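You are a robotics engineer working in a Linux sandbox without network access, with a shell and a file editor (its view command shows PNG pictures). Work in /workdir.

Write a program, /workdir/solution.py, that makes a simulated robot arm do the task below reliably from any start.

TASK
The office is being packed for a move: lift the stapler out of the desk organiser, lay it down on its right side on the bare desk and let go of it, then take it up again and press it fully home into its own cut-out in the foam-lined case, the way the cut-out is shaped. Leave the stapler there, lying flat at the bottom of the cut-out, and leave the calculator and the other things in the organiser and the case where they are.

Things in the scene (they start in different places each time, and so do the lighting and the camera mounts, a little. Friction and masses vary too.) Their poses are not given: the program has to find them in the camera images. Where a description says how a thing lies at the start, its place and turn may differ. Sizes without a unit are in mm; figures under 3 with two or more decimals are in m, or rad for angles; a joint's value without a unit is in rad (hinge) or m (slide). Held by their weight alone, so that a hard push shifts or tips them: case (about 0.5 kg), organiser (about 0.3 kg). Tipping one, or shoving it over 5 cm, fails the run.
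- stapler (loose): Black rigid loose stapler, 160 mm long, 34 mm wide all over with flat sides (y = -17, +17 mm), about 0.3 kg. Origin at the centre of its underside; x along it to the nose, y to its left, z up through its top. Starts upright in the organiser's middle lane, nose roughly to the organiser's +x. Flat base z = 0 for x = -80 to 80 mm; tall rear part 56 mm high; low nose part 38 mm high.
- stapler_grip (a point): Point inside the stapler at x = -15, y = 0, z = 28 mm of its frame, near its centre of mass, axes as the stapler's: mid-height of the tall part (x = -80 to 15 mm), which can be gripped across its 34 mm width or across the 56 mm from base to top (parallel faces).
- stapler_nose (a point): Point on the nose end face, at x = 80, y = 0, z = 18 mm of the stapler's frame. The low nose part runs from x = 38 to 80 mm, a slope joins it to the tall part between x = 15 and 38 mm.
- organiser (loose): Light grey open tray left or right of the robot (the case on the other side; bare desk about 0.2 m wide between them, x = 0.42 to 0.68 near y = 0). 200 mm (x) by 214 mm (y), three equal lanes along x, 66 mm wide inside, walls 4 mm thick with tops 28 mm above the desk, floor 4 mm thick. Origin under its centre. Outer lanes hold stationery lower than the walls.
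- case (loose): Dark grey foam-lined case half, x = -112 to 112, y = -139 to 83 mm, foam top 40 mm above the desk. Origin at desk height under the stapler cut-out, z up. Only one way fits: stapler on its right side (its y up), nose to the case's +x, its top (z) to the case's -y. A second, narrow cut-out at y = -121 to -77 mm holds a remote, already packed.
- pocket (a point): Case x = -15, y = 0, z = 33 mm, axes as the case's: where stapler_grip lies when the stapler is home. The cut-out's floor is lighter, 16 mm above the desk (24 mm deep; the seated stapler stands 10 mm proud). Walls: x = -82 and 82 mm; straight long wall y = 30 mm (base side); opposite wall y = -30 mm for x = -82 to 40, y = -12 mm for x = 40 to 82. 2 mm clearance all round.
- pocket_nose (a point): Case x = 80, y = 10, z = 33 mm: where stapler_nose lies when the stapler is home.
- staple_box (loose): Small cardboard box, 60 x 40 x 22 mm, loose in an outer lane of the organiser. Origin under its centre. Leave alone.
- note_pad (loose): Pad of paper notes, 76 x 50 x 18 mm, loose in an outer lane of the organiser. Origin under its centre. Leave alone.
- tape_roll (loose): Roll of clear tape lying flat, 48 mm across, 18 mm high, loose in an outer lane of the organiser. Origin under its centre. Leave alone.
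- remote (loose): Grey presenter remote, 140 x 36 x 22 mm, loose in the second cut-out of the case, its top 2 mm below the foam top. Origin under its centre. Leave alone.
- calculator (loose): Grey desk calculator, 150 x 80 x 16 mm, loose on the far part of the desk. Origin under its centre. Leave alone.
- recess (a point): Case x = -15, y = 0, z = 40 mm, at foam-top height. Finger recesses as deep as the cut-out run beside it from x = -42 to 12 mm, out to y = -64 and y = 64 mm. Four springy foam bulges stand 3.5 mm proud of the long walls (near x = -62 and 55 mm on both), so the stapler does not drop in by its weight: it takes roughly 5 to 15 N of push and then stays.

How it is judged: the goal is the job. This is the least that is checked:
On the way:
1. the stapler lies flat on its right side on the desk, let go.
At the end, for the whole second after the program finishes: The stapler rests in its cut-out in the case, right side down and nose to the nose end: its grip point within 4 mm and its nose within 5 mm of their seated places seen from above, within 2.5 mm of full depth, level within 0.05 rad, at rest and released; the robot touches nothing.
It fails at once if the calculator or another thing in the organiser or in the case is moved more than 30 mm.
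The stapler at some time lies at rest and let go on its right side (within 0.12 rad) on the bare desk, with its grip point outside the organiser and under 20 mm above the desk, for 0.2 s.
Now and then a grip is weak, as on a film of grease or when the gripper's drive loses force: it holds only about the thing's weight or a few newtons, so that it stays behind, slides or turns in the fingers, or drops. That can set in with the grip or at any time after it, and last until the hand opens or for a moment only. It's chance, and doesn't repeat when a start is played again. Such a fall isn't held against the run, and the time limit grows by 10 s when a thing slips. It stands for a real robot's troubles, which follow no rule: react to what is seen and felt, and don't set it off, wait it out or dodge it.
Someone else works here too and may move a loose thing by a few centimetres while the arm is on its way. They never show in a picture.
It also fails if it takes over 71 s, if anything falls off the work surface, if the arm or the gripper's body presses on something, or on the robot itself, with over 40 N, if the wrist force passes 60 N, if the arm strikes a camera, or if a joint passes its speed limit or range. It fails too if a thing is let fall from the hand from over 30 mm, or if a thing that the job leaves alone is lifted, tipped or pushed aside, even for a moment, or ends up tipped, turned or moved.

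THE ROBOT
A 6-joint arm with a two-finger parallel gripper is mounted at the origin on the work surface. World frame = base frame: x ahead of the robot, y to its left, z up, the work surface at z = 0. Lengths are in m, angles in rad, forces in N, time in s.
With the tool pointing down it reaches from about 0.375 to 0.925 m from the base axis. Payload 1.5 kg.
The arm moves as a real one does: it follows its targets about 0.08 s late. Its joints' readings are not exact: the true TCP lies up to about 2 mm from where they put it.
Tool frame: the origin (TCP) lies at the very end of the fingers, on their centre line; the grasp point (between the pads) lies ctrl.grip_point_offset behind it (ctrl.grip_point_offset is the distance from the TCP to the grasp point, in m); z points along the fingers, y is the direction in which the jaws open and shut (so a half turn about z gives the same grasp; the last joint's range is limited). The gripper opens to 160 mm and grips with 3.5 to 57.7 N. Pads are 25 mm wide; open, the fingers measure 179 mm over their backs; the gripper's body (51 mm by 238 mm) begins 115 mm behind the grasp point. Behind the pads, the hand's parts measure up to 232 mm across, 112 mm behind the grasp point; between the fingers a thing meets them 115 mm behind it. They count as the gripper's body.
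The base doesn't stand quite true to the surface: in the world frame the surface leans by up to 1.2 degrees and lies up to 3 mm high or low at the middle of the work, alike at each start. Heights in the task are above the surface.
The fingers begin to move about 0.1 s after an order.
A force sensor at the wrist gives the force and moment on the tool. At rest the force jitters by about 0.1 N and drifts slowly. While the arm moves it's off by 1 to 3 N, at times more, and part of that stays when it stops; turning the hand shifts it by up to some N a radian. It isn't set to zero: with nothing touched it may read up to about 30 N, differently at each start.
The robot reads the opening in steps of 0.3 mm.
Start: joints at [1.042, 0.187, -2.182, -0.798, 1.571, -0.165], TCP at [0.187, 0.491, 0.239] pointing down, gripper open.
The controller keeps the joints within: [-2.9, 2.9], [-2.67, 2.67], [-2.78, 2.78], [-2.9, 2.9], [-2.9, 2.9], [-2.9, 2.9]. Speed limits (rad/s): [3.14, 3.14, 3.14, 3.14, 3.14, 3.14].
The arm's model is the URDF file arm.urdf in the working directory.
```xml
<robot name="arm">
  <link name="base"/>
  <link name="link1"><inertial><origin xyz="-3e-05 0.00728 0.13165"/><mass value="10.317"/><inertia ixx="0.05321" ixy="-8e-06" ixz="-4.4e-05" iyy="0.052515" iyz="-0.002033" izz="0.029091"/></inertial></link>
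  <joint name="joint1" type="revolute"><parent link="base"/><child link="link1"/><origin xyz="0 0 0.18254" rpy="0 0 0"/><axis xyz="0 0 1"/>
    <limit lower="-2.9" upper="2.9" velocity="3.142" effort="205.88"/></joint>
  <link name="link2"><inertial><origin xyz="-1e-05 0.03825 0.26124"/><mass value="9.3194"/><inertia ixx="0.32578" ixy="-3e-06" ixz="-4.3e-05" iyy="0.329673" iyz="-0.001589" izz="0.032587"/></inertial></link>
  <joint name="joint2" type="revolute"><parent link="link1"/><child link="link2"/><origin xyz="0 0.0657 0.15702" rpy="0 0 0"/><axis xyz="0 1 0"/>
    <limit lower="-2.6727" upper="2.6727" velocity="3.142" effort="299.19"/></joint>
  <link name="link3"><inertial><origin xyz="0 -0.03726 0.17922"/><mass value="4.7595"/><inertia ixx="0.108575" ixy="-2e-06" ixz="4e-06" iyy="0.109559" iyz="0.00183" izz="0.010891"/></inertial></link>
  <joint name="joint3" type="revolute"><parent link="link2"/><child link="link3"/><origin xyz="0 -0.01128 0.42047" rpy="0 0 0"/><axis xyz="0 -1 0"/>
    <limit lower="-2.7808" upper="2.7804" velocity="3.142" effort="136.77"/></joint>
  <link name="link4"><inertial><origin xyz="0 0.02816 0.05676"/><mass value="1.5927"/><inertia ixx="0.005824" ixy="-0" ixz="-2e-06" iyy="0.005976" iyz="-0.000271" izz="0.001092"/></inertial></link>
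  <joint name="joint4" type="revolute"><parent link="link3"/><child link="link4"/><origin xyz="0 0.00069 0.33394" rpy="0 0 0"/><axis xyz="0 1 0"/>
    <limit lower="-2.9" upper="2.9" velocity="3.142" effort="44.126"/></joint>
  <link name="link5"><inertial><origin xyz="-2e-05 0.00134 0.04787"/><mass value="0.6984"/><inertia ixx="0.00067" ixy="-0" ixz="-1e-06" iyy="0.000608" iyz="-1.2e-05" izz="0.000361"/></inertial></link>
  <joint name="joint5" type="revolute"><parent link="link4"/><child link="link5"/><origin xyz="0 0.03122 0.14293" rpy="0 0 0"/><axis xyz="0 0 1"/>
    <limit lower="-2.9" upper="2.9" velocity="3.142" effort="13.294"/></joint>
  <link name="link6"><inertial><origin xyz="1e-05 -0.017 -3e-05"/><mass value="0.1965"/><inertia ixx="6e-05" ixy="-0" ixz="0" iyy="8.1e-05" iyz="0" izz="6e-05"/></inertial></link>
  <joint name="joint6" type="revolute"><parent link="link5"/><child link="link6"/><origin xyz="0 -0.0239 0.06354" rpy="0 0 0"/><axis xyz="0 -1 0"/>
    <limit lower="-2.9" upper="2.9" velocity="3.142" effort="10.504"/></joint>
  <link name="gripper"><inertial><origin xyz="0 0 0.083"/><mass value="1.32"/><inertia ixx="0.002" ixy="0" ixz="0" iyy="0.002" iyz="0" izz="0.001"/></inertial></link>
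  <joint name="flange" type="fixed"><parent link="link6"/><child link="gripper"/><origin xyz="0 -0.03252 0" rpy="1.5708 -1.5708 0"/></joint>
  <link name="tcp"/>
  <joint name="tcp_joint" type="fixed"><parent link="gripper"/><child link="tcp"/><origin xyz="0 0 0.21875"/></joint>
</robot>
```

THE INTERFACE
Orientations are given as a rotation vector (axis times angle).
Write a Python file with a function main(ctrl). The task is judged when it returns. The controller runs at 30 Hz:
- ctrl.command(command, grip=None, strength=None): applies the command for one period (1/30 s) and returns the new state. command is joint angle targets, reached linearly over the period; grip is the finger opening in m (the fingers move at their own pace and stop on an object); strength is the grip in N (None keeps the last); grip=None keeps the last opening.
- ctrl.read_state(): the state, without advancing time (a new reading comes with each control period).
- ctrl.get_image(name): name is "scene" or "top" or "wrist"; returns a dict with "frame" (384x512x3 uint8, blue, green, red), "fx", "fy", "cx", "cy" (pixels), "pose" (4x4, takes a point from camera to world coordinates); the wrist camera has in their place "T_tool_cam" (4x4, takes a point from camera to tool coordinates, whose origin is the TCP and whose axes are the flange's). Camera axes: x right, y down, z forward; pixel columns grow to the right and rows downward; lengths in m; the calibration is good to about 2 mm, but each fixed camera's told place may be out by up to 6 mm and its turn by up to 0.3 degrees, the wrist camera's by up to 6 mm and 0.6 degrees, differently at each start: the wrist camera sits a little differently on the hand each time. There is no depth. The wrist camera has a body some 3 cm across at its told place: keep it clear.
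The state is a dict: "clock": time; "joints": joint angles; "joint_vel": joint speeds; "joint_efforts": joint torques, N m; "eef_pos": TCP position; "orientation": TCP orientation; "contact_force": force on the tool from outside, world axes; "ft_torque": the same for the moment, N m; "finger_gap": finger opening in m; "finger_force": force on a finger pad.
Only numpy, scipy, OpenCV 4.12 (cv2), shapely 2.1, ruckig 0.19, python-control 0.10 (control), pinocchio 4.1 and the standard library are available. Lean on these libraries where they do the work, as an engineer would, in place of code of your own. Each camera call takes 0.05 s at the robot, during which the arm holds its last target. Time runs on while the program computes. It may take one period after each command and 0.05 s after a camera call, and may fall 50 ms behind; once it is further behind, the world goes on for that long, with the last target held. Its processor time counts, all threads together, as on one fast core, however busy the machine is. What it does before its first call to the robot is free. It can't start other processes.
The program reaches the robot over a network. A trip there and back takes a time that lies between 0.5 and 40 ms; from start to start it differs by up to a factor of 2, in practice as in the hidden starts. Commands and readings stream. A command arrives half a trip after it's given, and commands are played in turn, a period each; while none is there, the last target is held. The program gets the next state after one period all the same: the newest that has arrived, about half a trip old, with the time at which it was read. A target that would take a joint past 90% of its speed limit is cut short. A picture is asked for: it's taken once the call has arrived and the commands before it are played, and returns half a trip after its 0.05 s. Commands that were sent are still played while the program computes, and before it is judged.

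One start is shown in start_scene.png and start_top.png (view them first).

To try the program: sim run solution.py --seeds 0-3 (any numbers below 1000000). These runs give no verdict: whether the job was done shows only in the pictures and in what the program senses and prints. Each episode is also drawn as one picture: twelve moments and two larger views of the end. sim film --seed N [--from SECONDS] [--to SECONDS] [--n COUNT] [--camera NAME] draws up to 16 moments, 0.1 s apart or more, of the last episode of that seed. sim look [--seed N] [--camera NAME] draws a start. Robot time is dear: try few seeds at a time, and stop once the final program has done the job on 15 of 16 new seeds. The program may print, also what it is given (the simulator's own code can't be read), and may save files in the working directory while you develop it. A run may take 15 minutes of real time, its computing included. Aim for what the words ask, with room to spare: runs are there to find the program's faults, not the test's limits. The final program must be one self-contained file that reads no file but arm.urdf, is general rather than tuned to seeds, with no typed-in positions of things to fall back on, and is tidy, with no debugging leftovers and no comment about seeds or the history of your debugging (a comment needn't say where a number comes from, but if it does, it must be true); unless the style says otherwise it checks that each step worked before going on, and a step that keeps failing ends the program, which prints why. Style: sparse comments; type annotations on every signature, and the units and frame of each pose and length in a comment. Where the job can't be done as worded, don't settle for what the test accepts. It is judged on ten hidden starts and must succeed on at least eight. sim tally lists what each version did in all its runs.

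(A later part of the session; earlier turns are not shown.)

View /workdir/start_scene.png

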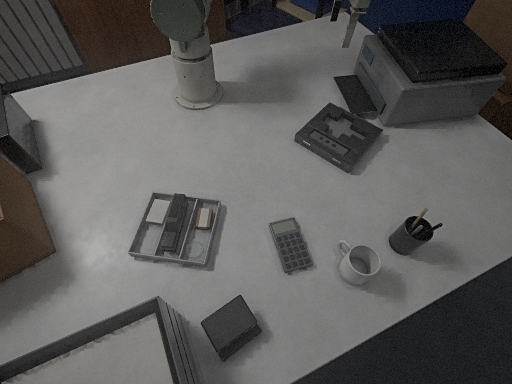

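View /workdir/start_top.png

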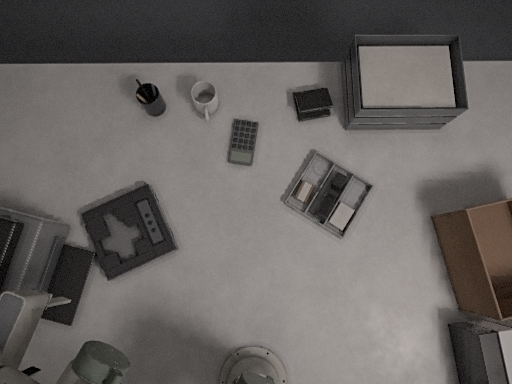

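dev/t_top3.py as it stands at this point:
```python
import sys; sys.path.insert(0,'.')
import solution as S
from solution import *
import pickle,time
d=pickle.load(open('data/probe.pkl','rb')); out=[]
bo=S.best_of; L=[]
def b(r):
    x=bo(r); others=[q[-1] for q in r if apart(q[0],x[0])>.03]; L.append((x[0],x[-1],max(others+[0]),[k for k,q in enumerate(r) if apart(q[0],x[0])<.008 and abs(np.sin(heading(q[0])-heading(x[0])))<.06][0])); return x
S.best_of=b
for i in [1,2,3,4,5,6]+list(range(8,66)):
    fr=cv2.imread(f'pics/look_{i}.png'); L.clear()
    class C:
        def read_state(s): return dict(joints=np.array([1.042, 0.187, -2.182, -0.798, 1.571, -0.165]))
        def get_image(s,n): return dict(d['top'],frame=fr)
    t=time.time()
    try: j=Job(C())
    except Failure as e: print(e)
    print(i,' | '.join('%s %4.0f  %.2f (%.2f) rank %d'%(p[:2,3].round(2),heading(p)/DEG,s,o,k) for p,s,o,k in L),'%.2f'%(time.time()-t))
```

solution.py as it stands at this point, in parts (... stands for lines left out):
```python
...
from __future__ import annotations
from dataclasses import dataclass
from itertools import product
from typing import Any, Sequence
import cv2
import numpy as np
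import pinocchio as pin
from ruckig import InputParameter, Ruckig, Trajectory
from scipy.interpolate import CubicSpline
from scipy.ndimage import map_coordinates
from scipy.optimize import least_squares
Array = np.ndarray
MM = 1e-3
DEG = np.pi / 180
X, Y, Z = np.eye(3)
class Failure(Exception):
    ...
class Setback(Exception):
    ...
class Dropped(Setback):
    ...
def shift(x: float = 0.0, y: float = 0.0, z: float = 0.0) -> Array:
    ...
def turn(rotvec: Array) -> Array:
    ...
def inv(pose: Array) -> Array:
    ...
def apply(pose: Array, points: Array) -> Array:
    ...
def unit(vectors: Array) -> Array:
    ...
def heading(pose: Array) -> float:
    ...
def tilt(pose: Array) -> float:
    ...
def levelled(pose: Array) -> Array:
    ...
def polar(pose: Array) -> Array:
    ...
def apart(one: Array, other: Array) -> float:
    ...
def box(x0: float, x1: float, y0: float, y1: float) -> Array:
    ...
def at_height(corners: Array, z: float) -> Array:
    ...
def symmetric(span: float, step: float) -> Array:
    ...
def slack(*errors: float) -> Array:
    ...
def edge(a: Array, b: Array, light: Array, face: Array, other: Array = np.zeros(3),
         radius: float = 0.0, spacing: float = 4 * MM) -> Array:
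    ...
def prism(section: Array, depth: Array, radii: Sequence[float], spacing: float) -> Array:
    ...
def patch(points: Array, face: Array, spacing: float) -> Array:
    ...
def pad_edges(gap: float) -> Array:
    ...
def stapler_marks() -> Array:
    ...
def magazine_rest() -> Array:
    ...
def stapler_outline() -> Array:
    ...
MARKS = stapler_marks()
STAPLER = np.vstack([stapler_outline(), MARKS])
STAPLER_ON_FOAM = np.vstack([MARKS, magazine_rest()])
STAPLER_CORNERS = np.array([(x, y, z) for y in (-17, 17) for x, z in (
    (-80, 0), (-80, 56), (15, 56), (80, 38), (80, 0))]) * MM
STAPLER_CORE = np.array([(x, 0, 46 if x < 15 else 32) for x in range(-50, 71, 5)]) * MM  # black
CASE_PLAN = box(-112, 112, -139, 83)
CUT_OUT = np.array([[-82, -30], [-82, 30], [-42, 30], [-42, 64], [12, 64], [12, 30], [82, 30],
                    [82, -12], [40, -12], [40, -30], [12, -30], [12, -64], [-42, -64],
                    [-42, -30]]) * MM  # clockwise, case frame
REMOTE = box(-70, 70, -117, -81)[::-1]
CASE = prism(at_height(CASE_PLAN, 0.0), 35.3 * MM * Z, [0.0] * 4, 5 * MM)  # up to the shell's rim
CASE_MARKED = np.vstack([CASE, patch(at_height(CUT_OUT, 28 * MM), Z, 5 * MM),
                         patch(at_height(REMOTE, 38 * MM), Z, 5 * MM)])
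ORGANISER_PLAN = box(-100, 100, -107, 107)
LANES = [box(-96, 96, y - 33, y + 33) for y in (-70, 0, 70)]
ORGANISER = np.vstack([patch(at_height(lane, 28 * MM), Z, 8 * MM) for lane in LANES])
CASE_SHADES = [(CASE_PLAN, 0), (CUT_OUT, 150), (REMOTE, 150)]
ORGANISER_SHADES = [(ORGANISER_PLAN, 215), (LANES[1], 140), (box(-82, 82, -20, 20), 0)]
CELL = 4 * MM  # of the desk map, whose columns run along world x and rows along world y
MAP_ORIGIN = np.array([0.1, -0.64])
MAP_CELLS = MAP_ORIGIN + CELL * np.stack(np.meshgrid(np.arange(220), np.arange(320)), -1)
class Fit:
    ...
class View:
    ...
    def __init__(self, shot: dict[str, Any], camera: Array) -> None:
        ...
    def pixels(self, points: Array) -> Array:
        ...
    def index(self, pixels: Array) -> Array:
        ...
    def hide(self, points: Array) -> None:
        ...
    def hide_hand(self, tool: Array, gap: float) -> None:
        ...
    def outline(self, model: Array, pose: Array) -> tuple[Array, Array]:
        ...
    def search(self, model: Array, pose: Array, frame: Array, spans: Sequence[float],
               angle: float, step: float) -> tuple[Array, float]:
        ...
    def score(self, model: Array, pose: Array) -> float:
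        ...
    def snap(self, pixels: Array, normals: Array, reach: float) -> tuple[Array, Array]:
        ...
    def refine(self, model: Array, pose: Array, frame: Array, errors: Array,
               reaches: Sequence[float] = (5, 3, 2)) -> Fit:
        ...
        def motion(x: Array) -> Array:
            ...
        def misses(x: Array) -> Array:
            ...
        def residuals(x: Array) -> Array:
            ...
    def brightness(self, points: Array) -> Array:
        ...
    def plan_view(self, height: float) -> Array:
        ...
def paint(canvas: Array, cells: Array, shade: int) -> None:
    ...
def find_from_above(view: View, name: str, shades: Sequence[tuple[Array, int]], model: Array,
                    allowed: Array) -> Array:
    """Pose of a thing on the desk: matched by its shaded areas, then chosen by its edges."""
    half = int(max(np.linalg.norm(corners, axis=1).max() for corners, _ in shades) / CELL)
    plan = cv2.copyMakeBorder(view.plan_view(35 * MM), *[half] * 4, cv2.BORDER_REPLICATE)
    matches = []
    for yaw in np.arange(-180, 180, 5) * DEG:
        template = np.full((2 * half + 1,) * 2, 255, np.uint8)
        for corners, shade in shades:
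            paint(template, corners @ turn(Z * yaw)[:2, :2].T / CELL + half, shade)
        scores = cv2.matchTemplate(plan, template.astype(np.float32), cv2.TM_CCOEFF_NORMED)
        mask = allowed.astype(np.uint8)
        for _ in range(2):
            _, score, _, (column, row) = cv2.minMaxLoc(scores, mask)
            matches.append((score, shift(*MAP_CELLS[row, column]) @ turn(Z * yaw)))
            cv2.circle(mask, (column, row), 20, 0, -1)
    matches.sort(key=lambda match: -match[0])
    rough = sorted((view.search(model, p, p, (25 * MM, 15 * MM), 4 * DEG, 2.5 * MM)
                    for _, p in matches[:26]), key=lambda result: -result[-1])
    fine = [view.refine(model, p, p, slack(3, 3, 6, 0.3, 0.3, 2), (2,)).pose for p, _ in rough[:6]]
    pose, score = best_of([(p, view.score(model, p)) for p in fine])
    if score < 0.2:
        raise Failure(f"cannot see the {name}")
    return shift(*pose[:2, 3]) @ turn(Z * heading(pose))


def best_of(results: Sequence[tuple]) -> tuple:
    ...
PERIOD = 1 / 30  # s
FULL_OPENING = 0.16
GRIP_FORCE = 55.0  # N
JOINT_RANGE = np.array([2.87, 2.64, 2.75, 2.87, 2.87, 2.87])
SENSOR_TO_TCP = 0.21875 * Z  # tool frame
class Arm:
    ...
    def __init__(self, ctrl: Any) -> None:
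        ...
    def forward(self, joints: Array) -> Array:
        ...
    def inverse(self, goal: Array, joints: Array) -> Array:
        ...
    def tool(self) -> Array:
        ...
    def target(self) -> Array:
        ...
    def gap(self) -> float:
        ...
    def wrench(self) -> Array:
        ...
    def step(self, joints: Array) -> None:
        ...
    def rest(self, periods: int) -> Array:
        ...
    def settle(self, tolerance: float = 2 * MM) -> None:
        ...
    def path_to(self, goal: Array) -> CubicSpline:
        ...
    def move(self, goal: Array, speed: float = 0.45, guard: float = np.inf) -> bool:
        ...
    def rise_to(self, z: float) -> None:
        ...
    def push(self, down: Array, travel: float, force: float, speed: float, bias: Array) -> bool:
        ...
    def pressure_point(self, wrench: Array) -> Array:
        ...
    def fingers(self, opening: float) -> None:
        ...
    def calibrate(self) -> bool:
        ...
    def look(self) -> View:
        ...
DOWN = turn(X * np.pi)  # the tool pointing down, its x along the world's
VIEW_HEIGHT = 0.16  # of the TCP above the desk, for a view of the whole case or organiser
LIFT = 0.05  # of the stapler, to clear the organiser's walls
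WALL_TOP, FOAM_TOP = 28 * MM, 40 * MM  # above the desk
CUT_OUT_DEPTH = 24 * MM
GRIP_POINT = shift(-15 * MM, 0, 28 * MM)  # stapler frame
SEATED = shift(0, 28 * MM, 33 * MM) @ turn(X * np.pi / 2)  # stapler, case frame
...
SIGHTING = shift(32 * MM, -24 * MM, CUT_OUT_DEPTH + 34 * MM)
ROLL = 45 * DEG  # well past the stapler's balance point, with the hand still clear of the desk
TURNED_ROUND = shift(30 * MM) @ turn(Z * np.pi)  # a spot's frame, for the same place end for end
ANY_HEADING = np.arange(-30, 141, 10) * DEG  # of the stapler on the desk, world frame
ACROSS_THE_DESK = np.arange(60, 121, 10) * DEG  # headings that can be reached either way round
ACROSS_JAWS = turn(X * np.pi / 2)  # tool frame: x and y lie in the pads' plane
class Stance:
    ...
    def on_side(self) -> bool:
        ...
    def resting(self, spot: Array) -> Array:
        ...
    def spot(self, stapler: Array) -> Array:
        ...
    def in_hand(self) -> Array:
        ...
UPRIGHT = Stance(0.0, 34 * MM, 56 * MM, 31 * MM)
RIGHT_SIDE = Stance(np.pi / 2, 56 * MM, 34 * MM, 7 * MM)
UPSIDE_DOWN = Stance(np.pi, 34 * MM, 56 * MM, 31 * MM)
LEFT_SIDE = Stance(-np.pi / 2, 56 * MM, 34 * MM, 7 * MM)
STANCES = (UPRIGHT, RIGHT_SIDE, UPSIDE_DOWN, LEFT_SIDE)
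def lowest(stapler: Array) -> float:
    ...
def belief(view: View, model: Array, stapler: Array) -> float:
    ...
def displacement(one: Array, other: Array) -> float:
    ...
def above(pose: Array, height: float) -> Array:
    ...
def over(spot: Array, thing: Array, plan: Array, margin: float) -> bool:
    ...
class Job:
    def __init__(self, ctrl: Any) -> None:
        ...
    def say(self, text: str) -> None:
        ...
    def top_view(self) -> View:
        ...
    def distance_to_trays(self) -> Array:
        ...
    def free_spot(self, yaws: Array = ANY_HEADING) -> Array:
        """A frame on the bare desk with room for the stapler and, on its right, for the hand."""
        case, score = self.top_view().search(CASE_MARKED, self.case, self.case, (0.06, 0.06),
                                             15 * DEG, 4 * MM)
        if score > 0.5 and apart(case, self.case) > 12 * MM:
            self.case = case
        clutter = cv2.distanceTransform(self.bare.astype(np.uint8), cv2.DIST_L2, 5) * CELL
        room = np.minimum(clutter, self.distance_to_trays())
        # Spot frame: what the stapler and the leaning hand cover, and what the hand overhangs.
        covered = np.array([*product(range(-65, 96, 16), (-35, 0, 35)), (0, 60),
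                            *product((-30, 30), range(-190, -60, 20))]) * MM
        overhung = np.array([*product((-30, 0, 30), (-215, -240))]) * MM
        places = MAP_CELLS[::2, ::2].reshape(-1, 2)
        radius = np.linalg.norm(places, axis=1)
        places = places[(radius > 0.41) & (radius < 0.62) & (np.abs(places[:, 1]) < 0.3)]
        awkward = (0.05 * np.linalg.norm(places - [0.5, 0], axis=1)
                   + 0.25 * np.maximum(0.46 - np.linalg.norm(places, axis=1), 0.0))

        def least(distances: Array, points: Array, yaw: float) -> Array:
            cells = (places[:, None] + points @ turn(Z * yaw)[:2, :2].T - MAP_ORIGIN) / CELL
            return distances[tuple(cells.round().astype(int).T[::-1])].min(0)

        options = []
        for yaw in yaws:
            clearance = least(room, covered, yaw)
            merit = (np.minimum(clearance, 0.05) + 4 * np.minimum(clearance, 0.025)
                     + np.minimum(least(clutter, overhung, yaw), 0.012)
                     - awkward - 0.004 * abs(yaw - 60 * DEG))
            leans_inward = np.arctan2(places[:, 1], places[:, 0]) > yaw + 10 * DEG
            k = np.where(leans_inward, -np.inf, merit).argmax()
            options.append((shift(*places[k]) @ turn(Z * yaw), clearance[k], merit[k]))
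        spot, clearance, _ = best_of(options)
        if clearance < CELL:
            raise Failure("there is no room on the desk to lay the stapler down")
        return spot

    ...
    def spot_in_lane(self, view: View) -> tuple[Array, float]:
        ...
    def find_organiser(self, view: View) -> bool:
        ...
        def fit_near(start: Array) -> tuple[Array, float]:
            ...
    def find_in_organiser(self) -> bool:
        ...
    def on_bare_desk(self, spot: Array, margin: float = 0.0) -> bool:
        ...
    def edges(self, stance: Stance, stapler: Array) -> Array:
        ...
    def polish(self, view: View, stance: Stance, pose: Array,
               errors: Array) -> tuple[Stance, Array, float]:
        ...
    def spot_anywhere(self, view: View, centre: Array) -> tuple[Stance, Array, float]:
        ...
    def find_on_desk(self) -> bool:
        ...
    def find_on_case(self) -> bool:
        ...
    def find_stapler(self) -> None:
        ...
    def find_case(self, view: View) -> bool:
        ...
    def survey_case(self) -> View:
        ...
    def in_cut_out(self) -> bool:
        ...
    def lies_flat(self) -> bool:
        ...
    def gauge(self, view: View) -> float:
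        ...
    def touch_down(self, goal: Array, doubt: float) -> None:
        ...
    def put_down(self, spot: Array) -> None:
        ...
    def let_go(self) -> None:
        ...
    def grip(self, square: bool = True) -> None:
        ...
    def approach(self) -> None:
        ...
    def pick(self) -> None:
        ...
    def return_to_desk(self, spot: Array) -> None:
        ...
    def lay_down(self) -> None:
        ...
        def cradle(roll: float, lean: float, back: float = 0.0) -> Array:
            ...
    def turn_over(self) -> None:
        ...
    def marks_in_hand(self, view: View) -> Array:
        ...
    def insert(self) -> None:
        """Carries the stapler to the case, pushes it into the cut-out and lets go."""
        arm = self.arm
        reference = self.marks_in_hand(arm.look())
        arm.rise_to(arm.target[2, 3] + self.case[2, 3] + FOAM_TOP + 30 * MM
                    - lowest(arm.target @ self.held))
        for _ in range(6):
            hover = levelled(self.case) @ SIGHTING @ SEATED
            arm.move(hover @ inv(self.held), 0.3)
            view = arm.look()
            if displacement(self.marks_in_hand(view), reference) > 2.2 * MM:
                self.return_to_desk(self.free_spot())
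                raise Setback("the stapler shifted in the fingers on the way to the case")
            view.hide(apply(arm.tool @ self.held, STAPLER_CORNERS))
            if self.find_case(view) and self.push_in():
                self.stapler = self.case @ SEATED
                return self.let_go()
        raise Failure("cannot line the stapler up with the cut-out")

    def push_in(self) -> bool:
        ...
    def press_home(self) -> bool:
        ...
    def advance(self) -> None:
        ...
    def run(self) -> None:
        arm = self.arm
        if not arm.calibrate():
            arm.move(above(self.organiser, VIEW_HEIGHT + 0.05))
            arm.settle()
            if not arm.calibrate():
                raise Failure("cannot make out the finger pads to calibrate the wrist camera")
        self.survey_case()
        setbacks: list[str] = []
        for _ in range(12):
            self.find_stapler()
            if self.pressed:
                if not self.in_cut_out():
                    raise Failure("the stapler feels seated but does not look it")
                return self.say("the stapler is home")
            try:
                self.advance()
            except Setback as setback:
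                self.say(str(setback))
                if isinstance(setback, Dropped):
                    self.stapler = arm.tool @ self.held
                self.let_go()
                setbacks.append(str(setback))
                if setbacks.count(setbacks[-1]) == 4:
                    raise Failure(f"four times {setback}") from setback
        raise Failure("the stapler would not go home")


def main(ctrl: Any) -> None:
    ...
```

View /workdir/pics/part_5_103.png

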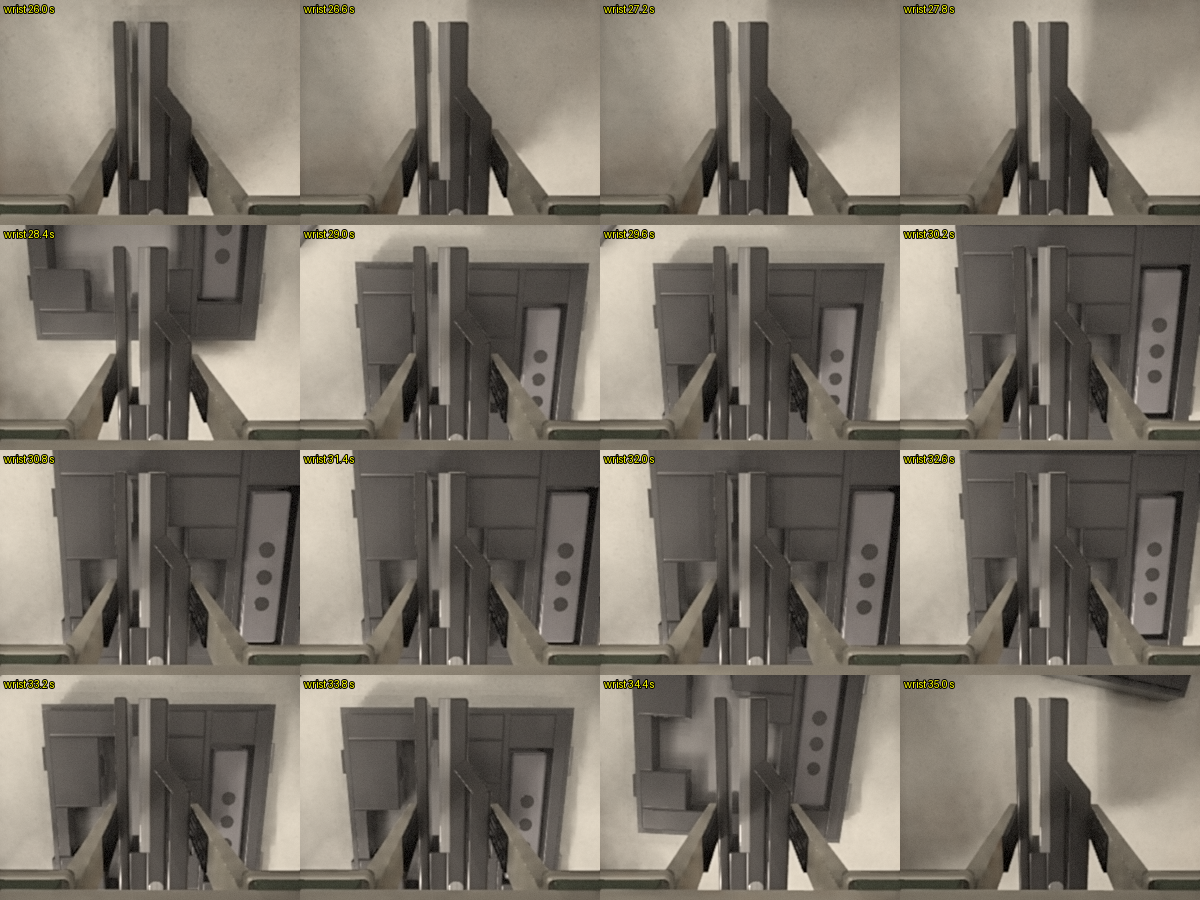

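```bash
cd /workdir && sed -i 's/if score > 0.5 and apart(case, self.case) > 12 \* MM:/if score > 0.5 and apart(case, self.case) > 20 * MM:  # it has been moved/' solution.py && awk 'length>100{print FNR}' solution.py; sim run solution.py --seeds 104-107
```

```text
seed 104: ran (59.68 s, 4.08 s of it while the program computed)
  peaks (forces smoothed over 0.04 s; joint_speed as a share of its limit): {'wrist_N': 30.87, 'joint_speed': 0.51}
  printed:
     24.3 s: the stapler slipped out of the fingers
     31.3 s: the stapler slipped out of the fingers
     39.0 s: took the stapler up from its right side on the desk
     56.9 s: pressed: the ends stand [ 0.2 -0.4] mm above home
     58.2 s: the stapler is home
seed 105: ran (2.64 s, 1.26 s of it while the program computed)
  peaks (forces smoothed over 0.04 s; joint_speed as a share of its limit): {'wrist_N': 0.13, 'joint_speed': 0.0}
  printed:
    stopped: cannot see the organiser
seed 106: ran (46.28 s, 2.48 s of it while the program computed)
  peaks (forces smoothed over 0.04 s; joint_speed as a share of its limit): {'wrist_N': 26.76, 'joint_speed': 0.46}
  printed:
     26.0 s: took the stapler up from its right side on the desk
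     43.5 s: pressed: the ends stand [ 0.1 -0.6] mm above home
     44.8 s: the stapler is home
seed 107: ran (43.93 s, 2.53 s of it while the program computed)
  peaks (forces smoothed over 0.04 s; joint_speed as a share of its limit): {'wrist_N': 29.26, 'joint_speed': 0.47}
  printed:
     25.1 s: took the stapler up from its right side on the desk
     41.2 s: pressed: the ends stand [ 0.5 -0.2] mm above home
     42.5 s: the stapler is home
seed 104 drawn, picture: /workdir/pics/film_36_104.png
seed 106 drawn, picture: /workdir/pics/film_36_106.png
seed 107 drawn, picture: /workdir/pics/film_36_107.png
4 run
```

```bash
cd /workdir && cat > dev/grab.py <<'EOF'
import pickle
def main(ctrl):
    s=ctrl.get_image('top'); k=int(abs(s['pose'][0,3])*1e6)%10000; pickle.dump(s,open(f'data/top_{k}.pkl','wb')); print(k)
EOF
sim run dev/grab.py --seeds 105; sim look --seed 105 --camera top; python3 -c "
import cv2; cv2.imwrite('m.png',cv2.resize(cv2.imread('pics/look_66.png'),None,fx=2.5,fy=2.5,interpolation=cv2.INTER_CUBIC))"; sim film --seed 104 --from 21 --to 40 --n 16 --camera wrist
```

View /workdir/m.png

```text
seed 105: ran (1.38 s)
  peaks (forces smoothed over 0.04 s; joint_speed as a share of its limit): {'wrist_N': 0.13, 'joint_speed': 0.0}
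  printed:
    4980
1 run
picture: /workdir/pics/look_66.png
picture: /workdir/pics/part_6_104.png
```

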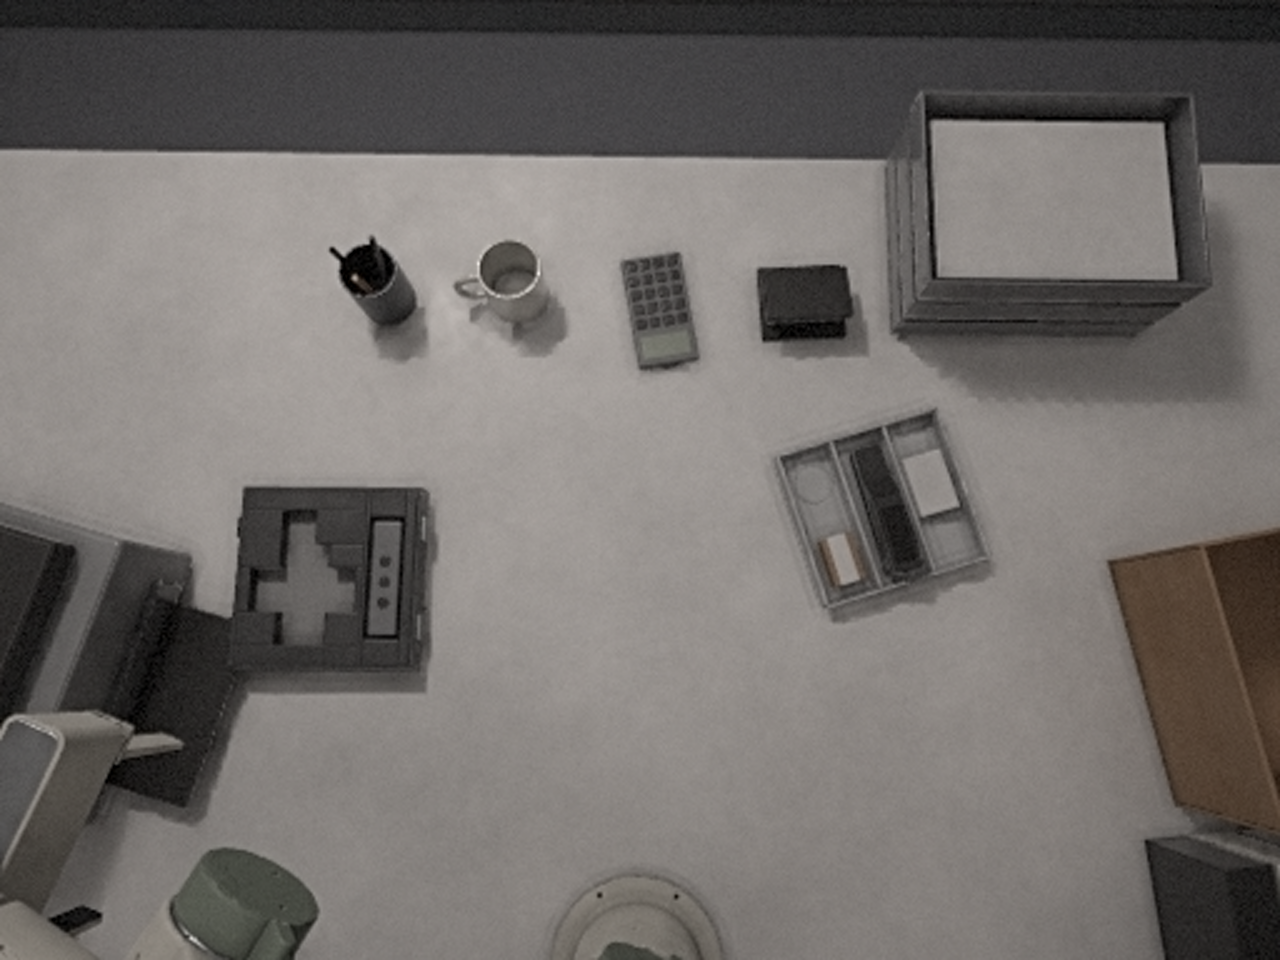

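```bash
cd /workdir && cat > /tmp/t.py <<'EOF'
import sys; sys.path.insert(0,'.')
import solution as S
from solution import *
import pickle
s=pickle.load(open('data/top_4980.pkl','rb'))
class C:
    def read_state(_): return dict(joints=np.zeros(6))
    def get_image(_,n): return s
o=View.search
def se(self,m,p,*a):
    r=o(self,m,p,*a); print(len(m),p[:2,3].round(2),round(heading(p)/DEG),round(r[1],2)); return r
View.search=se
Job(C())
EOF
python3 /tmp/t.py 2>&1 | tail -45 | head -36
```

View /workdir/pics/part_6_104.png

```text
530 [0.42 0.39] 90 0.45
530 [0.48 0.39] -90 0.42
530 [0.45 0.37] 180 0.39
180 [0.82 0.35] -150 0.11
180 [0.82 0.35] 30 0.11
180 [0.82 0.35] -145 0.1
180 [0.82 0.35] 35 0.1
180 [0.82 0.35] -140 0.1
180 [0.82 0.35] 40 0.1
180 [0.82 0.35] -155 0.11
180 [0.82 0.35] 25 0.11
180 [0.82 0.35] -135 0.09
180 [0.82 0.35] 45 0.09
180 [0.81 0.35] -160 0.1
180 [0.81 0.35] 20 0.1
180 [0.83 0.35] 50 0.09
180 [0.83 0.35] -130 0.09
180 [0.81 0.35] 15 0.07
180 [0.81 0.35] -165 0.07
180 [0.83 0.35] 55 0.06
180 [0.83 0.35] -125 0.06
180 [0.81 0.36] -170 0.06
180 [0.81 0.36] 10 0.06
180 [0.81 0.17] 25 0.04
180 [0.81 0.17] -155 0.04
180 [0.82 0.17] -150 0.03
180 [0.82 0.17] 30 0.03
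180 [0.81 0.17] -160 0.05
180 [0.81 0.17] 20 0.05
180 [0.84 0.35] 24 0.08
180 [0.84 0.35] -156 0.08
180 [0.83 0.34] -155 0.11
180 [0.83 0.34] 25 0.11
180 [0.84 0.35] -156 0.07
180 [0.84 0.35] 24 0.07
Traceback (most recent call last):
```

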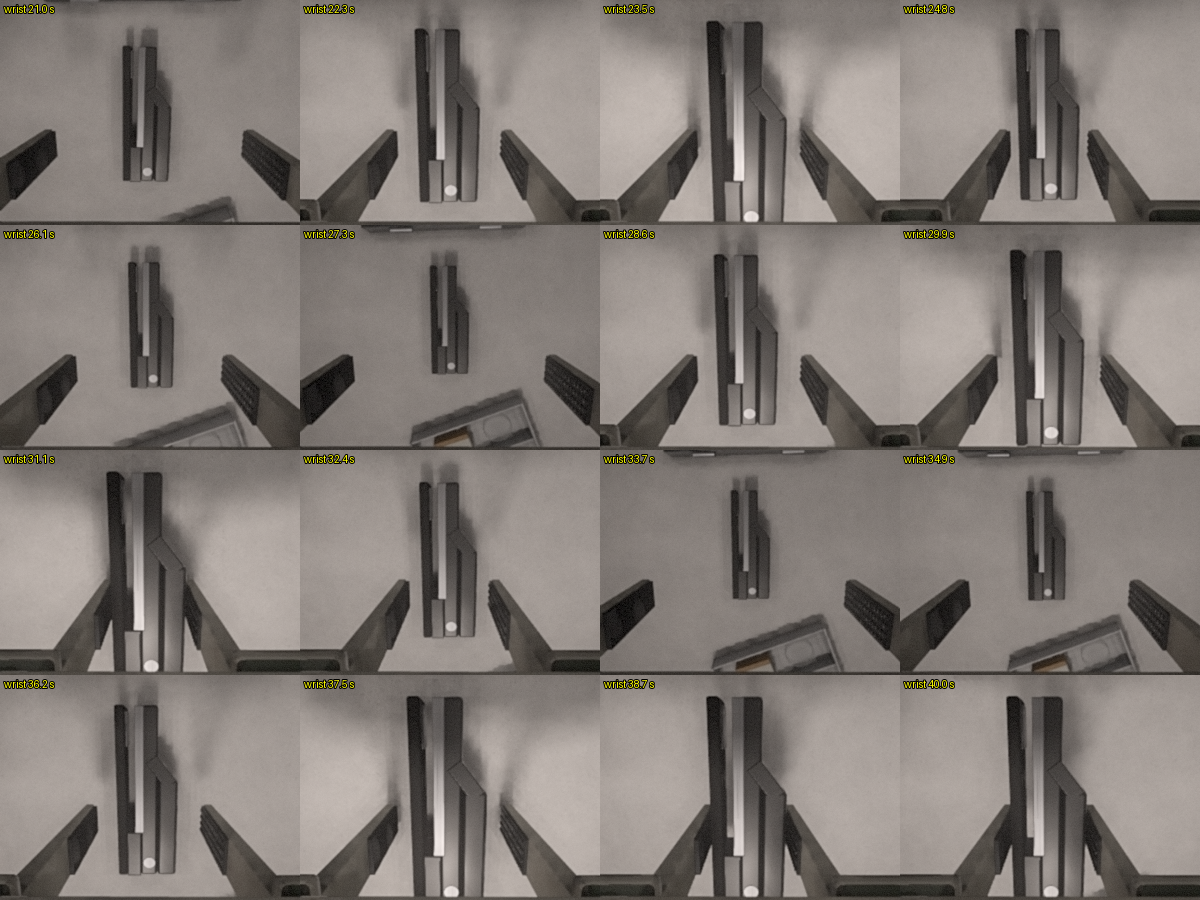

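```bash
cd /workdir && cat > /tmp/e.py <<'EOF'
exec(open('dev/ed.py').read())
rep('for _ in range(2):\n            _, score','for _ in range(6):\n            _, score')
between('    matches.sort(key=lambda match','    fine = [view.refine(model, p, p','''    starts: list[Array] = []
    for _, pose in sorted(matches, key=lambda match: -match[0]):
        if len(starts) < 30 and sum(apart(pose, start) < 0.06 for start in starts) < 4:
            starts.append(pose)
    rough = sorted((view.search(model, p, p, (25 * MM, 15 * MM), 6 * DEG, 2.5 * MM)
                    for p in starts), key=lambda result: -result[-1])
''')
rep('''                if isinstance(setback, Dropped):
                    self.stapler = arm.tool @ self.held
''','''                carried = arm.tool @ self.held
                if isinstance(setback, Dropped) and apart(carried, self.stapler) > 10 * MM:
                    self.stapler = carried
''')
save()
EOF
python3 /tmp/e.py; python3 /tmp/t.py 2>&1 | tail -36;  for i in $(seq 238 277); do sim look --seed $i --camera top >/dev/null; done; sed -i 's/range(8,66)/range(8,107)/' dev/t_top3.py; python3 dev/t_top3.py
```

```text
180 [0.82 0.35] -150 0.12
180 [0.82 0.35] 30 0.12
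180 [0.82 0.35] -145 0.1
180 [0.82 0.35] 35 0.1
180 [0.81 0.17] 25 0.04
180 [0.81 0.17] -155 0.04
180 [0.82 0.17] -150 0.03
180 [0.82 0.17] 30 0.03
180 [0.8 0. ] -175 0.12
180 [0.8 0. ] 5 0.12
180 [0.8 0. ] -180 0.08
180 [0.8 0. ] 0 0.08
180 [ 0.79 -0.42] -85 0.19
180 [ 0.79 -0.42] 95 0.19
180 [ 0.79 -0.42] 90 0.21
180 [ 0.79 -0.42] -90 0.21
180 [ 0.8  -0.19] 50 0.06
180 [ 0.8  -0.19] -130 0.06
180 [ 0.8  -0.19] -135 0.05
180 [ 0.8  -0.19] 45 0.05
180 [0.37 0.6 ] -10 0.37
180 [0.37 0.6 ] 170 0.37
180 [0.36 0.6 ] 175 0.3
180 [0.36 0.6 ] -5 0.3
180 [0.44 0.3 ] -5 0.23
180 [0.44 0.3 ] 175 0.23
180 [0.43 0.3 ] -10 0.18
180 [0.43 0.3 ] 170 0.18
180 [ 0.79 -0.27] 95 0.14
180 [ 0.79 -0.27] -85 0.14
180 [0.36 0.59] 164 0.33
180 [0.36 0.59] -16 0.33
180 [0.36 0.59] 167 0.32
180 [0.36 0.59] -13 0.32
180 [0.43 0.3 ] 1 0.25
180 [0.43 0.3 ] -179 0.25
1 [ 0.6 -0.2]   23  0.82 (0.53) rank 0 | [0.61 0.25]  147  0.47 (0.33) rank 0 1.72
2 [0.44 0.22]  -23  0.69 (0.47) rank 0 | [ 0.57 -0.2 ]  154  0.61 (0.32) rank 0 1.68
3 [ 0.54 -0.36]    2  0.72 (0.51) rank 0 | [0.49 0.26]  -37  0.49 (0.33) rank 0 1.74
4 [0.54 0.26]  -24  0.75 (0.56) rank 0 | [ 0.51 -0.24]  142  0.50 (0.17) rank 0 1.70
5 [ 0.39 -0.24]  -12  0.75 (0.52) rank 0 | [0.57 0.25]  155  0.56 (0.17) rank 0 1.62
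6 [0.53 0.28]   -8  0.80 (0.52) rank 0 | [ 0.46 -0.22] -179  0.44 (0.24) rank 0 1.64
8 [ 0.42 -0.2 ]  -17  0.75 (0.49) rank 0 | [0.46 0.28]   11  0.62 (0.35) rank 0 1.67
9 [0.58 0.28]   12  0.75 (0.48) rank 0 | [ 0.55 -0.28]  172  0.63 (0.23) rank 0 1.62
10 [ 0.6  -0.19]   15  0.79 (0.54) rank 0 | [0.52 0.21] -148  0.44 (0.28) rank 0 1.66
11 [0.59 0.29]  -21  0.74 (0.48) rank 0 | [ 0.45 -0.35]   19  0.58 (0.15) rank 0 1.69
12 [0.51 0.24]  -25  0.70 (0.52) rank 0 | [ 0.38 -0.38]  -22  0.59 (0.23) rank 0 1.65
13 [ 0.41 -0.19]  -18  0.62 (0.45) rank 0 | [0.61 0.28]  135  0.56 (0.30) rank 0 1.66
14 [ 0.41 -0.24]  -13  0.77 (0.51) rank 0 | [0.53 0.32]  -18  0.44 (0.20) rank 0 1.61
15 [ 0.52 -0.28]   17  0.72 (0.52) rank 0 | [0.54 0.2 ] -163  0.65 (0.31) rank 0 1.63
16 [0.44 0.33]   66  0.50 (0.50) rank 4 | [ 0.47 -0.38]  -25  0.46 (0.21) rank 0 1.67
17 [ 0.45 -0.38]   -8  0.64 (0.31) rank 0 | [0.5  0.23]   26  0.62 (0.13) rank 0 1.70
18 [0.56 0.27]   -9  0.73 (0.48) rank 0 | [ 0.55 -0.31] -159  0.56 (0.12) rank 0 1.67
19 [ 0.57 -0.33]  -25  0.78 (0.50) rank 0 | [0.48 0.36] -175  0.58 (0.33) rank 0 1.69
20 [ 0.39 -0.23]  -24  0.65 (0.53) rank 0 | [0.53 0.25]  154  0.56 (0.19) rank 0 1.68
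21 [ 0.49 -0.27]   -1  0.64 (0.47) rank 0 | [0.48 0.2 ] -173  0.64 (0.39) rank 0 1.72
22 [0.46 0.35]  -20  0.66 (0.54) rank 0 | [ 0.58 -0.13]  178  0.54 (0.19) rank 0 1.75
23 [ 0.51 -0.25]    8  0.78 (0.54) rank 0 | [0.53 0.35]   47  0.61 (0.33) rank 0 1.69
24 [0.51 0.33]  -22  0.76 (0.54) rank 0 | [ 0.55 -0.3 ]  -27  0.40 (0.23) rank 0 1.70
25 [ 0.59 -0.22]   -2  0.76 (0.51) rank 0 | [0.48 0.18]  128  0.48 (0.30) rank 0 1.78
26 [0.57 0.21]  -24  0.71 (0.34) rank 0 | [ 0.5  -0.21]   25  0.52 (0.18) rank 0 1.78
27 [ 0.6  -0.19]   18  0.81 (0.51) rank 0 | [0.45 0.17] -165  0.59 (0.36) rank 0 1.71
28 [0.59 0.24]  -16  0.88 (0.52) rank 0 | [ 0.56 -0.27]    6  0.48 (0.28) rank 0 1.72
29 [0.53 0.31]    3  0.84 (0.54) rank 0 | [ 0.44 -0.17]  -14  0.54 (0.19) rank 0 1.76
30 [0.5  0.34]    9  0.72 (0.50) rank 0 | [ 0.43 -0.17] -170  0.59 (0.15) rank 0 1.77
31 [0.52 0.19]  -14  0.75 (0.54) rank 0 | [ 0.49 -0.18]  174  0.56 (0.30) rank 0 1.83
32 [0.5  0.26]  -14  0.70 (0.48) rank 0 | [ 0.42 -0.27]   -9  0.63 (0.33) rank 0 1.80
33 [0.6  0.21]  -16  0.76 (0.55) rank 0 | [ 0.5  -0.36]  157  0.66 (0.32) rank 0 1.80
34 [0.52 0.22]   -9  0.82 (0.49) rank 0 | [ 0.57 -0.26] -153  0.49 (0.25) rank 0 1.83
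35 [0.46 0.33]    4  0.78 (0.49) rank 0 | [ 0.48 -0.32]  162  0.58 (0.25) rank 0 1.82
36 [0.53 0.28]   -0  0.73 (0.51) rank 0 | [ 0.62 -0.15]   53  0.50 (0.18) rank 0 1.76
37 [ 0.55 -0.31]  -25  0.68 (0.54) rank 0 | [0.59 0.18]   20  0.50 (0.30) rank 0 1.82
38 [ 0.39 -0.29]    6  0.82 (0.56) rank 0 | [0.47 0.25] -162  0.55 (0.28) rank 0 1.77
39 [0.47 0.29]    5  0.79 (0.50) rank 0 | [ 0.57 -0.29]  174  0.54 (0.34) rank 0 1.85
40 [ 0.52 -0.36]   13  0.73 (0.46) rank 0 | [0.52 0.17]    5  0.57 (0.35) rank 0 1.80
41 [ 0.51 -0.15]   -8  0.79 (0.57) rank 0 | [0.57 0.3 ]  -28  0.42 (0.14) rank 0 1.84
42 [0.43 0.22]   19  0.69 (0.49) rank 0 | [ 0.57 -0.23]   -4  0.45 (0.14) rank 0 1.84
43 [0.54 0.29]   16  0.70 (0.36) rank 0 | [ 0.47 -0.27]   23  0.55 (0.32) rank 0 1.78
44 [0.59 0.36]    4  0.72 (0.44) rank 0 | [ 0.62 -0.26]    2  0.60 (0.32) rank 0 1.89
45 [0.48 0.42]    8  0.74 (0.52) rank 0 | [ 0.53 -0.28]    5  0.46 (0.18) rank 0 1.88
46 [0.59 0.34]    6  0.51 (0.44) rank 0 | [ 0.48 -0.32]  -50  0.60 (0.33) rank 0 1.80
47 [ 0.41 -0.37]   25  0.67 (0.45) rank 0 | [0.59 0.28]  160  0.55 (0.28) rank 0 1.76
48 [ 0.49 -0.33]   21  0.68 (0.46) rank 0 | [0.51 0.25] -155  0.63 (0.14) rank 0 1.72
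49 [0.45 0.18]    7  0.73 (0.47) rank 0 | [ 0.5  -0.29]  157  0.63 (0.14) rank 0 1.67
50 [ 0.52 -0.25]   17  0.77 (0.49) rank 0 | [0.62 0.18]  -33  0.51 (0.31) rank 0 1.66
51 [ 0.46 -0.2 ]  -10  0.77 (0.50) rank 0 | [0.52 0.25] -156  0.51 (0.30) rank 0 1.63
52 [ 0.47 -0.15]  -22  0.70 (0.50) rank 0 | [0.46 0.27] -172  0.56 (0.26) rank 0 1.66
53 [0.51 0.26]  -18  0.72 (0.41) rank 0 | [ 0.47 -0.21]   -7  0.62 (0.34) rank 0 1.58
54 [0.46 0.27]   17  0.62 (0.46) rank 0 | [ 0.52 -0.26]  -44  0.51 (0.15) rank 0 1.57
55 [ 0.52 -0.27]   -8  0.76 (0.43) rank 0 | [0.55 0.32]   46  0.61 (0.28) rank 0 1.62
56 [0.57 0.27]  -13  0.70 (0.34) rank 0 | [ 0.63 -0.26]   34  0.28 (0.23) rank 0 1.59
57 [0.54 0.31]  -10  0.67 (0.47) rank 0 | [ 0.57 -0.24] -167  0.51 (0.38) rank 0 1.60
58 [ 0.42 -0.19]   24  0.68 (0.53) rank 0 | [0.53 0.2 ]   28  0.57 (0.22) rank 0 1.61
59 [ 0.41 -0.25]   -6  0.76 (0.53) rank 0 | [0.57 0.27]  140  0.55 (0.34) rank 0 1.61
60 [ 0.52 -0.21]  -13  0.76 (0.48) rank 0 | [0.52 0.18]  -33  0.62 (0.15) rank 0 1.59
61 [ 0.43 -0.21]   -4  0.83 (0.50) rank 0 | [0.42 0.36]   -5  0.54 (0.17) rank 0 1.60
62 [0.49 0.25]  -13  0.82 (0.52) rank 0 | [ 0.47 -0.27]  -36  0.53 (0.30) rank 0 1.61
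63 [ 0.49 -0.2 ]  -23  0.75 (0.51) rank 0 | [0.42 0.29]   13  0.57 (0.29) rank 0 1.69
64 [ 0.49 -0.32]   11  0.78 (0.60) rank 0 | [0.63 0.25]  -22  0.59 (0.22) rank 0 1.64
65 [0.6  0.19]   12  0.68 (0.49) rank 0 | [ 0.55 -0.34] -179  0.50 (0.20) rank 0 1.76
66 [0.46 0.41]   -1  0.68 (0.54) rank 0 | [ 0.54 -0.31] -164  0.61 (0.36) rank 0 1.70
67 [0.51 0.23]    3  0.71 (0.43) rank 0 | [ 0.54 -0.27]  -16  0.61 (0.36) rank 0 1.69
68 [0.49 0.29]   -6  0.67 (0.53) rank 0 | [ 0.65 -0.21] -176  0.48 (0.17) rank 0 1.66
69 [ 0.52 -0.26]   -5  0.85 (0.51) rank 0 | [0.58 0.23] -158  0.57 (0.18) rank 0 1.76
70 [ 0.51 -0.27]   -4  0.75 (0.50) rank 0 | [0.5  0.35]    4  0.52 (0.30) rank 0 1.75
71 [ 0.47 -0.22]  -22  0.76 (0.53) rank 0 | [0.52 0.37] -164  0.55 (0.33) rank 0 1.75
72 [ 0.53 -0.29]   19  0.76 (0.39) rank 0 | [0.59 0.3 ]   21  0.58 (0.14) rank 0 1.70
73 [ 0.41 -0.37]    7  0.76 (0.51) rank 0 | [0.45 0.28]  156  0.49 (0.34) rank 0 1.74
74 [ 0.54 -0.21]  -22  0.74 (0.45) rank 0 | [0.48 0.3 ] -171  0.60 (0.23) rank 0 1.79
75 [0.6  0.25]    9  0.77 (0.51) rank 0 | [ 0.48 -0.37]   30  0.47 (0.33) rank 0 1.71
76 [0.59 0.23]    3  0.85 (0.55) rank 0 | [ 0.59 -0.28] -143  0.53 (0.29) rank 0 1.85
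77 [ 0.51 -0.31]  -18  0.38 (0.37) rank 4 | [0.47 0.3 ]   12  0.22 (0.12) rank 0 1.83
78 [ 0.48 -0.34]  -25  0.74 (0.34) rank 0 | [0.57 0.27]  150  0.57 (0.18) rank 0 1.81
79 [0.5  0.29]  -17  0.80 (0.41) rank 0 | [ 0.44 -0.14]   -7  0.59 (0.29) rank 0 1.86
80 [0.45 0.34]  171  0.45 (0.43) rank 0 | [ 0.61 -0.22]   -6  0.51 (0.08) rank 0 1.85
81 [0.58 0.28]    1  0.85 (0.54) rank 0 | [ 0.44 -0.38]  -25  0.48 (0.25) rank 0 1.84
82 [0.58 0.21]    8  0.61 (0.51) rank 0 | [ 0.43 -0.16]   13  0.50 (0.23) rank 0 1.92
83 [ 0.5  -0.32]  -17  0.69 (0.51) rank 0 | [0.55 0.19] -178  0.56 (0.35) rank 0 1.78
84 [ 0.52 -0.34]    2  0.77 (0.52) rank 0 | [0.51 0.2 ]   15  0.59 (0.25) rank 0 1.83
85 [0.49 0.23]   -2  0.66 (0.51) rank 0 | [ 0.47 -0.32] -169  0.47 (0.24) rank 0 1.77
86 [ 0.52 -0.26]   21  0.79 (0.52) rank 0 | [0.56 0.22]    1  0.52 (0.31) rank 0 1.79
87 [ 0.42 -0.3 ]  -22  0.68 (0.51) rank 0 | [0.48 0.28]    7  0.54 (0.32) rank 0 1.81
88 [0.42 0.4 ]    9  0.69 (0.49) rank 0 | [ 0.45 -0.3 ]   12  0.59 (0.27) rank 0 1.83
89 [0.48 0.24]  -21  0.72 (0.52) rank 0 | [ 0.52 -0.2 ] -178  0.63 (0.40) rank 0 1.80
90 [0.52 0.26]  -19  0.66 (0.48) rank 0 | [ 0.44 -0.23]   23  0.49 (0.32) rank 0 1.81
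91 [ 0.46 -0.34]   15  0.78 (0.46) rank 0 | [0.59 0.18]   11  0.60 (0.36) rank 0 1.82
92 [0.4  0.33]    5  0.67 (0.41) rank 0 | [ 0.52 -0.19]  165  0.54 (0.19) rank 0 1.81
93 [0.4  0.22]  -25  0.75 (0.53) rank 0 | [ 0.41 -0.23] -150  0.58 (0.27) rank 0 1.81
94 [0.55 0.33]   10  0.69 (0.53) rank 0 | [ 0.54 -0.26]   19  0.54 (0.12) rank 0 1.75
95 [0.4  0.24]  -12  0.74 (0.53) rank 0 | [ 0.42 -0.34]   26  0.58 (0.20) rank 0 1.79
96 [ 0.48 -0.23]  -28  0.72 (0.53) rank 0 | [0.63 0.19] -173  0.47 (0.29) rank 0 1.81
97 [0.62 0.27]    7  0.65 (0.40) rank 0 | [ 0.55 -0.21]  -15  0.66 (0.35) rank 0 1.66
98 [ 0.52 -0.21]   20  0.75 (0.57) rank 0 | [0.58 0.23]  -23  0.49 (0.22) rank 0 1.76
99 [0.49 0.27]  -13  0.70 (0.46) rank 1 | [ 0.43 -0.34]  -33  0.52 (0.21) rank 0 1.77
100 [ 0.4  -0.35]  -15  0.68 (0.53) rank 0 | [0.5  0.28]    6  0.56 (0.19) rank 0 1.74
101 [0.44 0.2 ]   10  0.72 (0.49) rank 0 | [ 0.55 -0.12]   20  0.56 (0.26) rank 0 1.70
102 [0.49 0.35]   19  0.76 (0.48) rank 0 | [ 0.58 -0.29] -177  0.44 (0.17) rank 0 1.79
103 [0.56 0.16]   17  0.71 (0.47) rank 0 | [ 0.45 -0.19]   21  0.54 (0.37) rank 0 1.76
104 [ 0.57 -0.26]  -24  0.63 (0.45) rank 0 | [0.57 0.28] -177  0.64 (0.21) rank 0 1.80
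105 [0.52 0.32]   16  0.75 (0.43) rank 0 | [ 0.55 -0.34] -140  0.44 (0.23) rank 0 1.69
106 [ 0.49 -0.19]  -25  0.69 (0.50) rank 0 | [0.58 0.34]   -7  0.56 (0.22) rank 0 1.68
```

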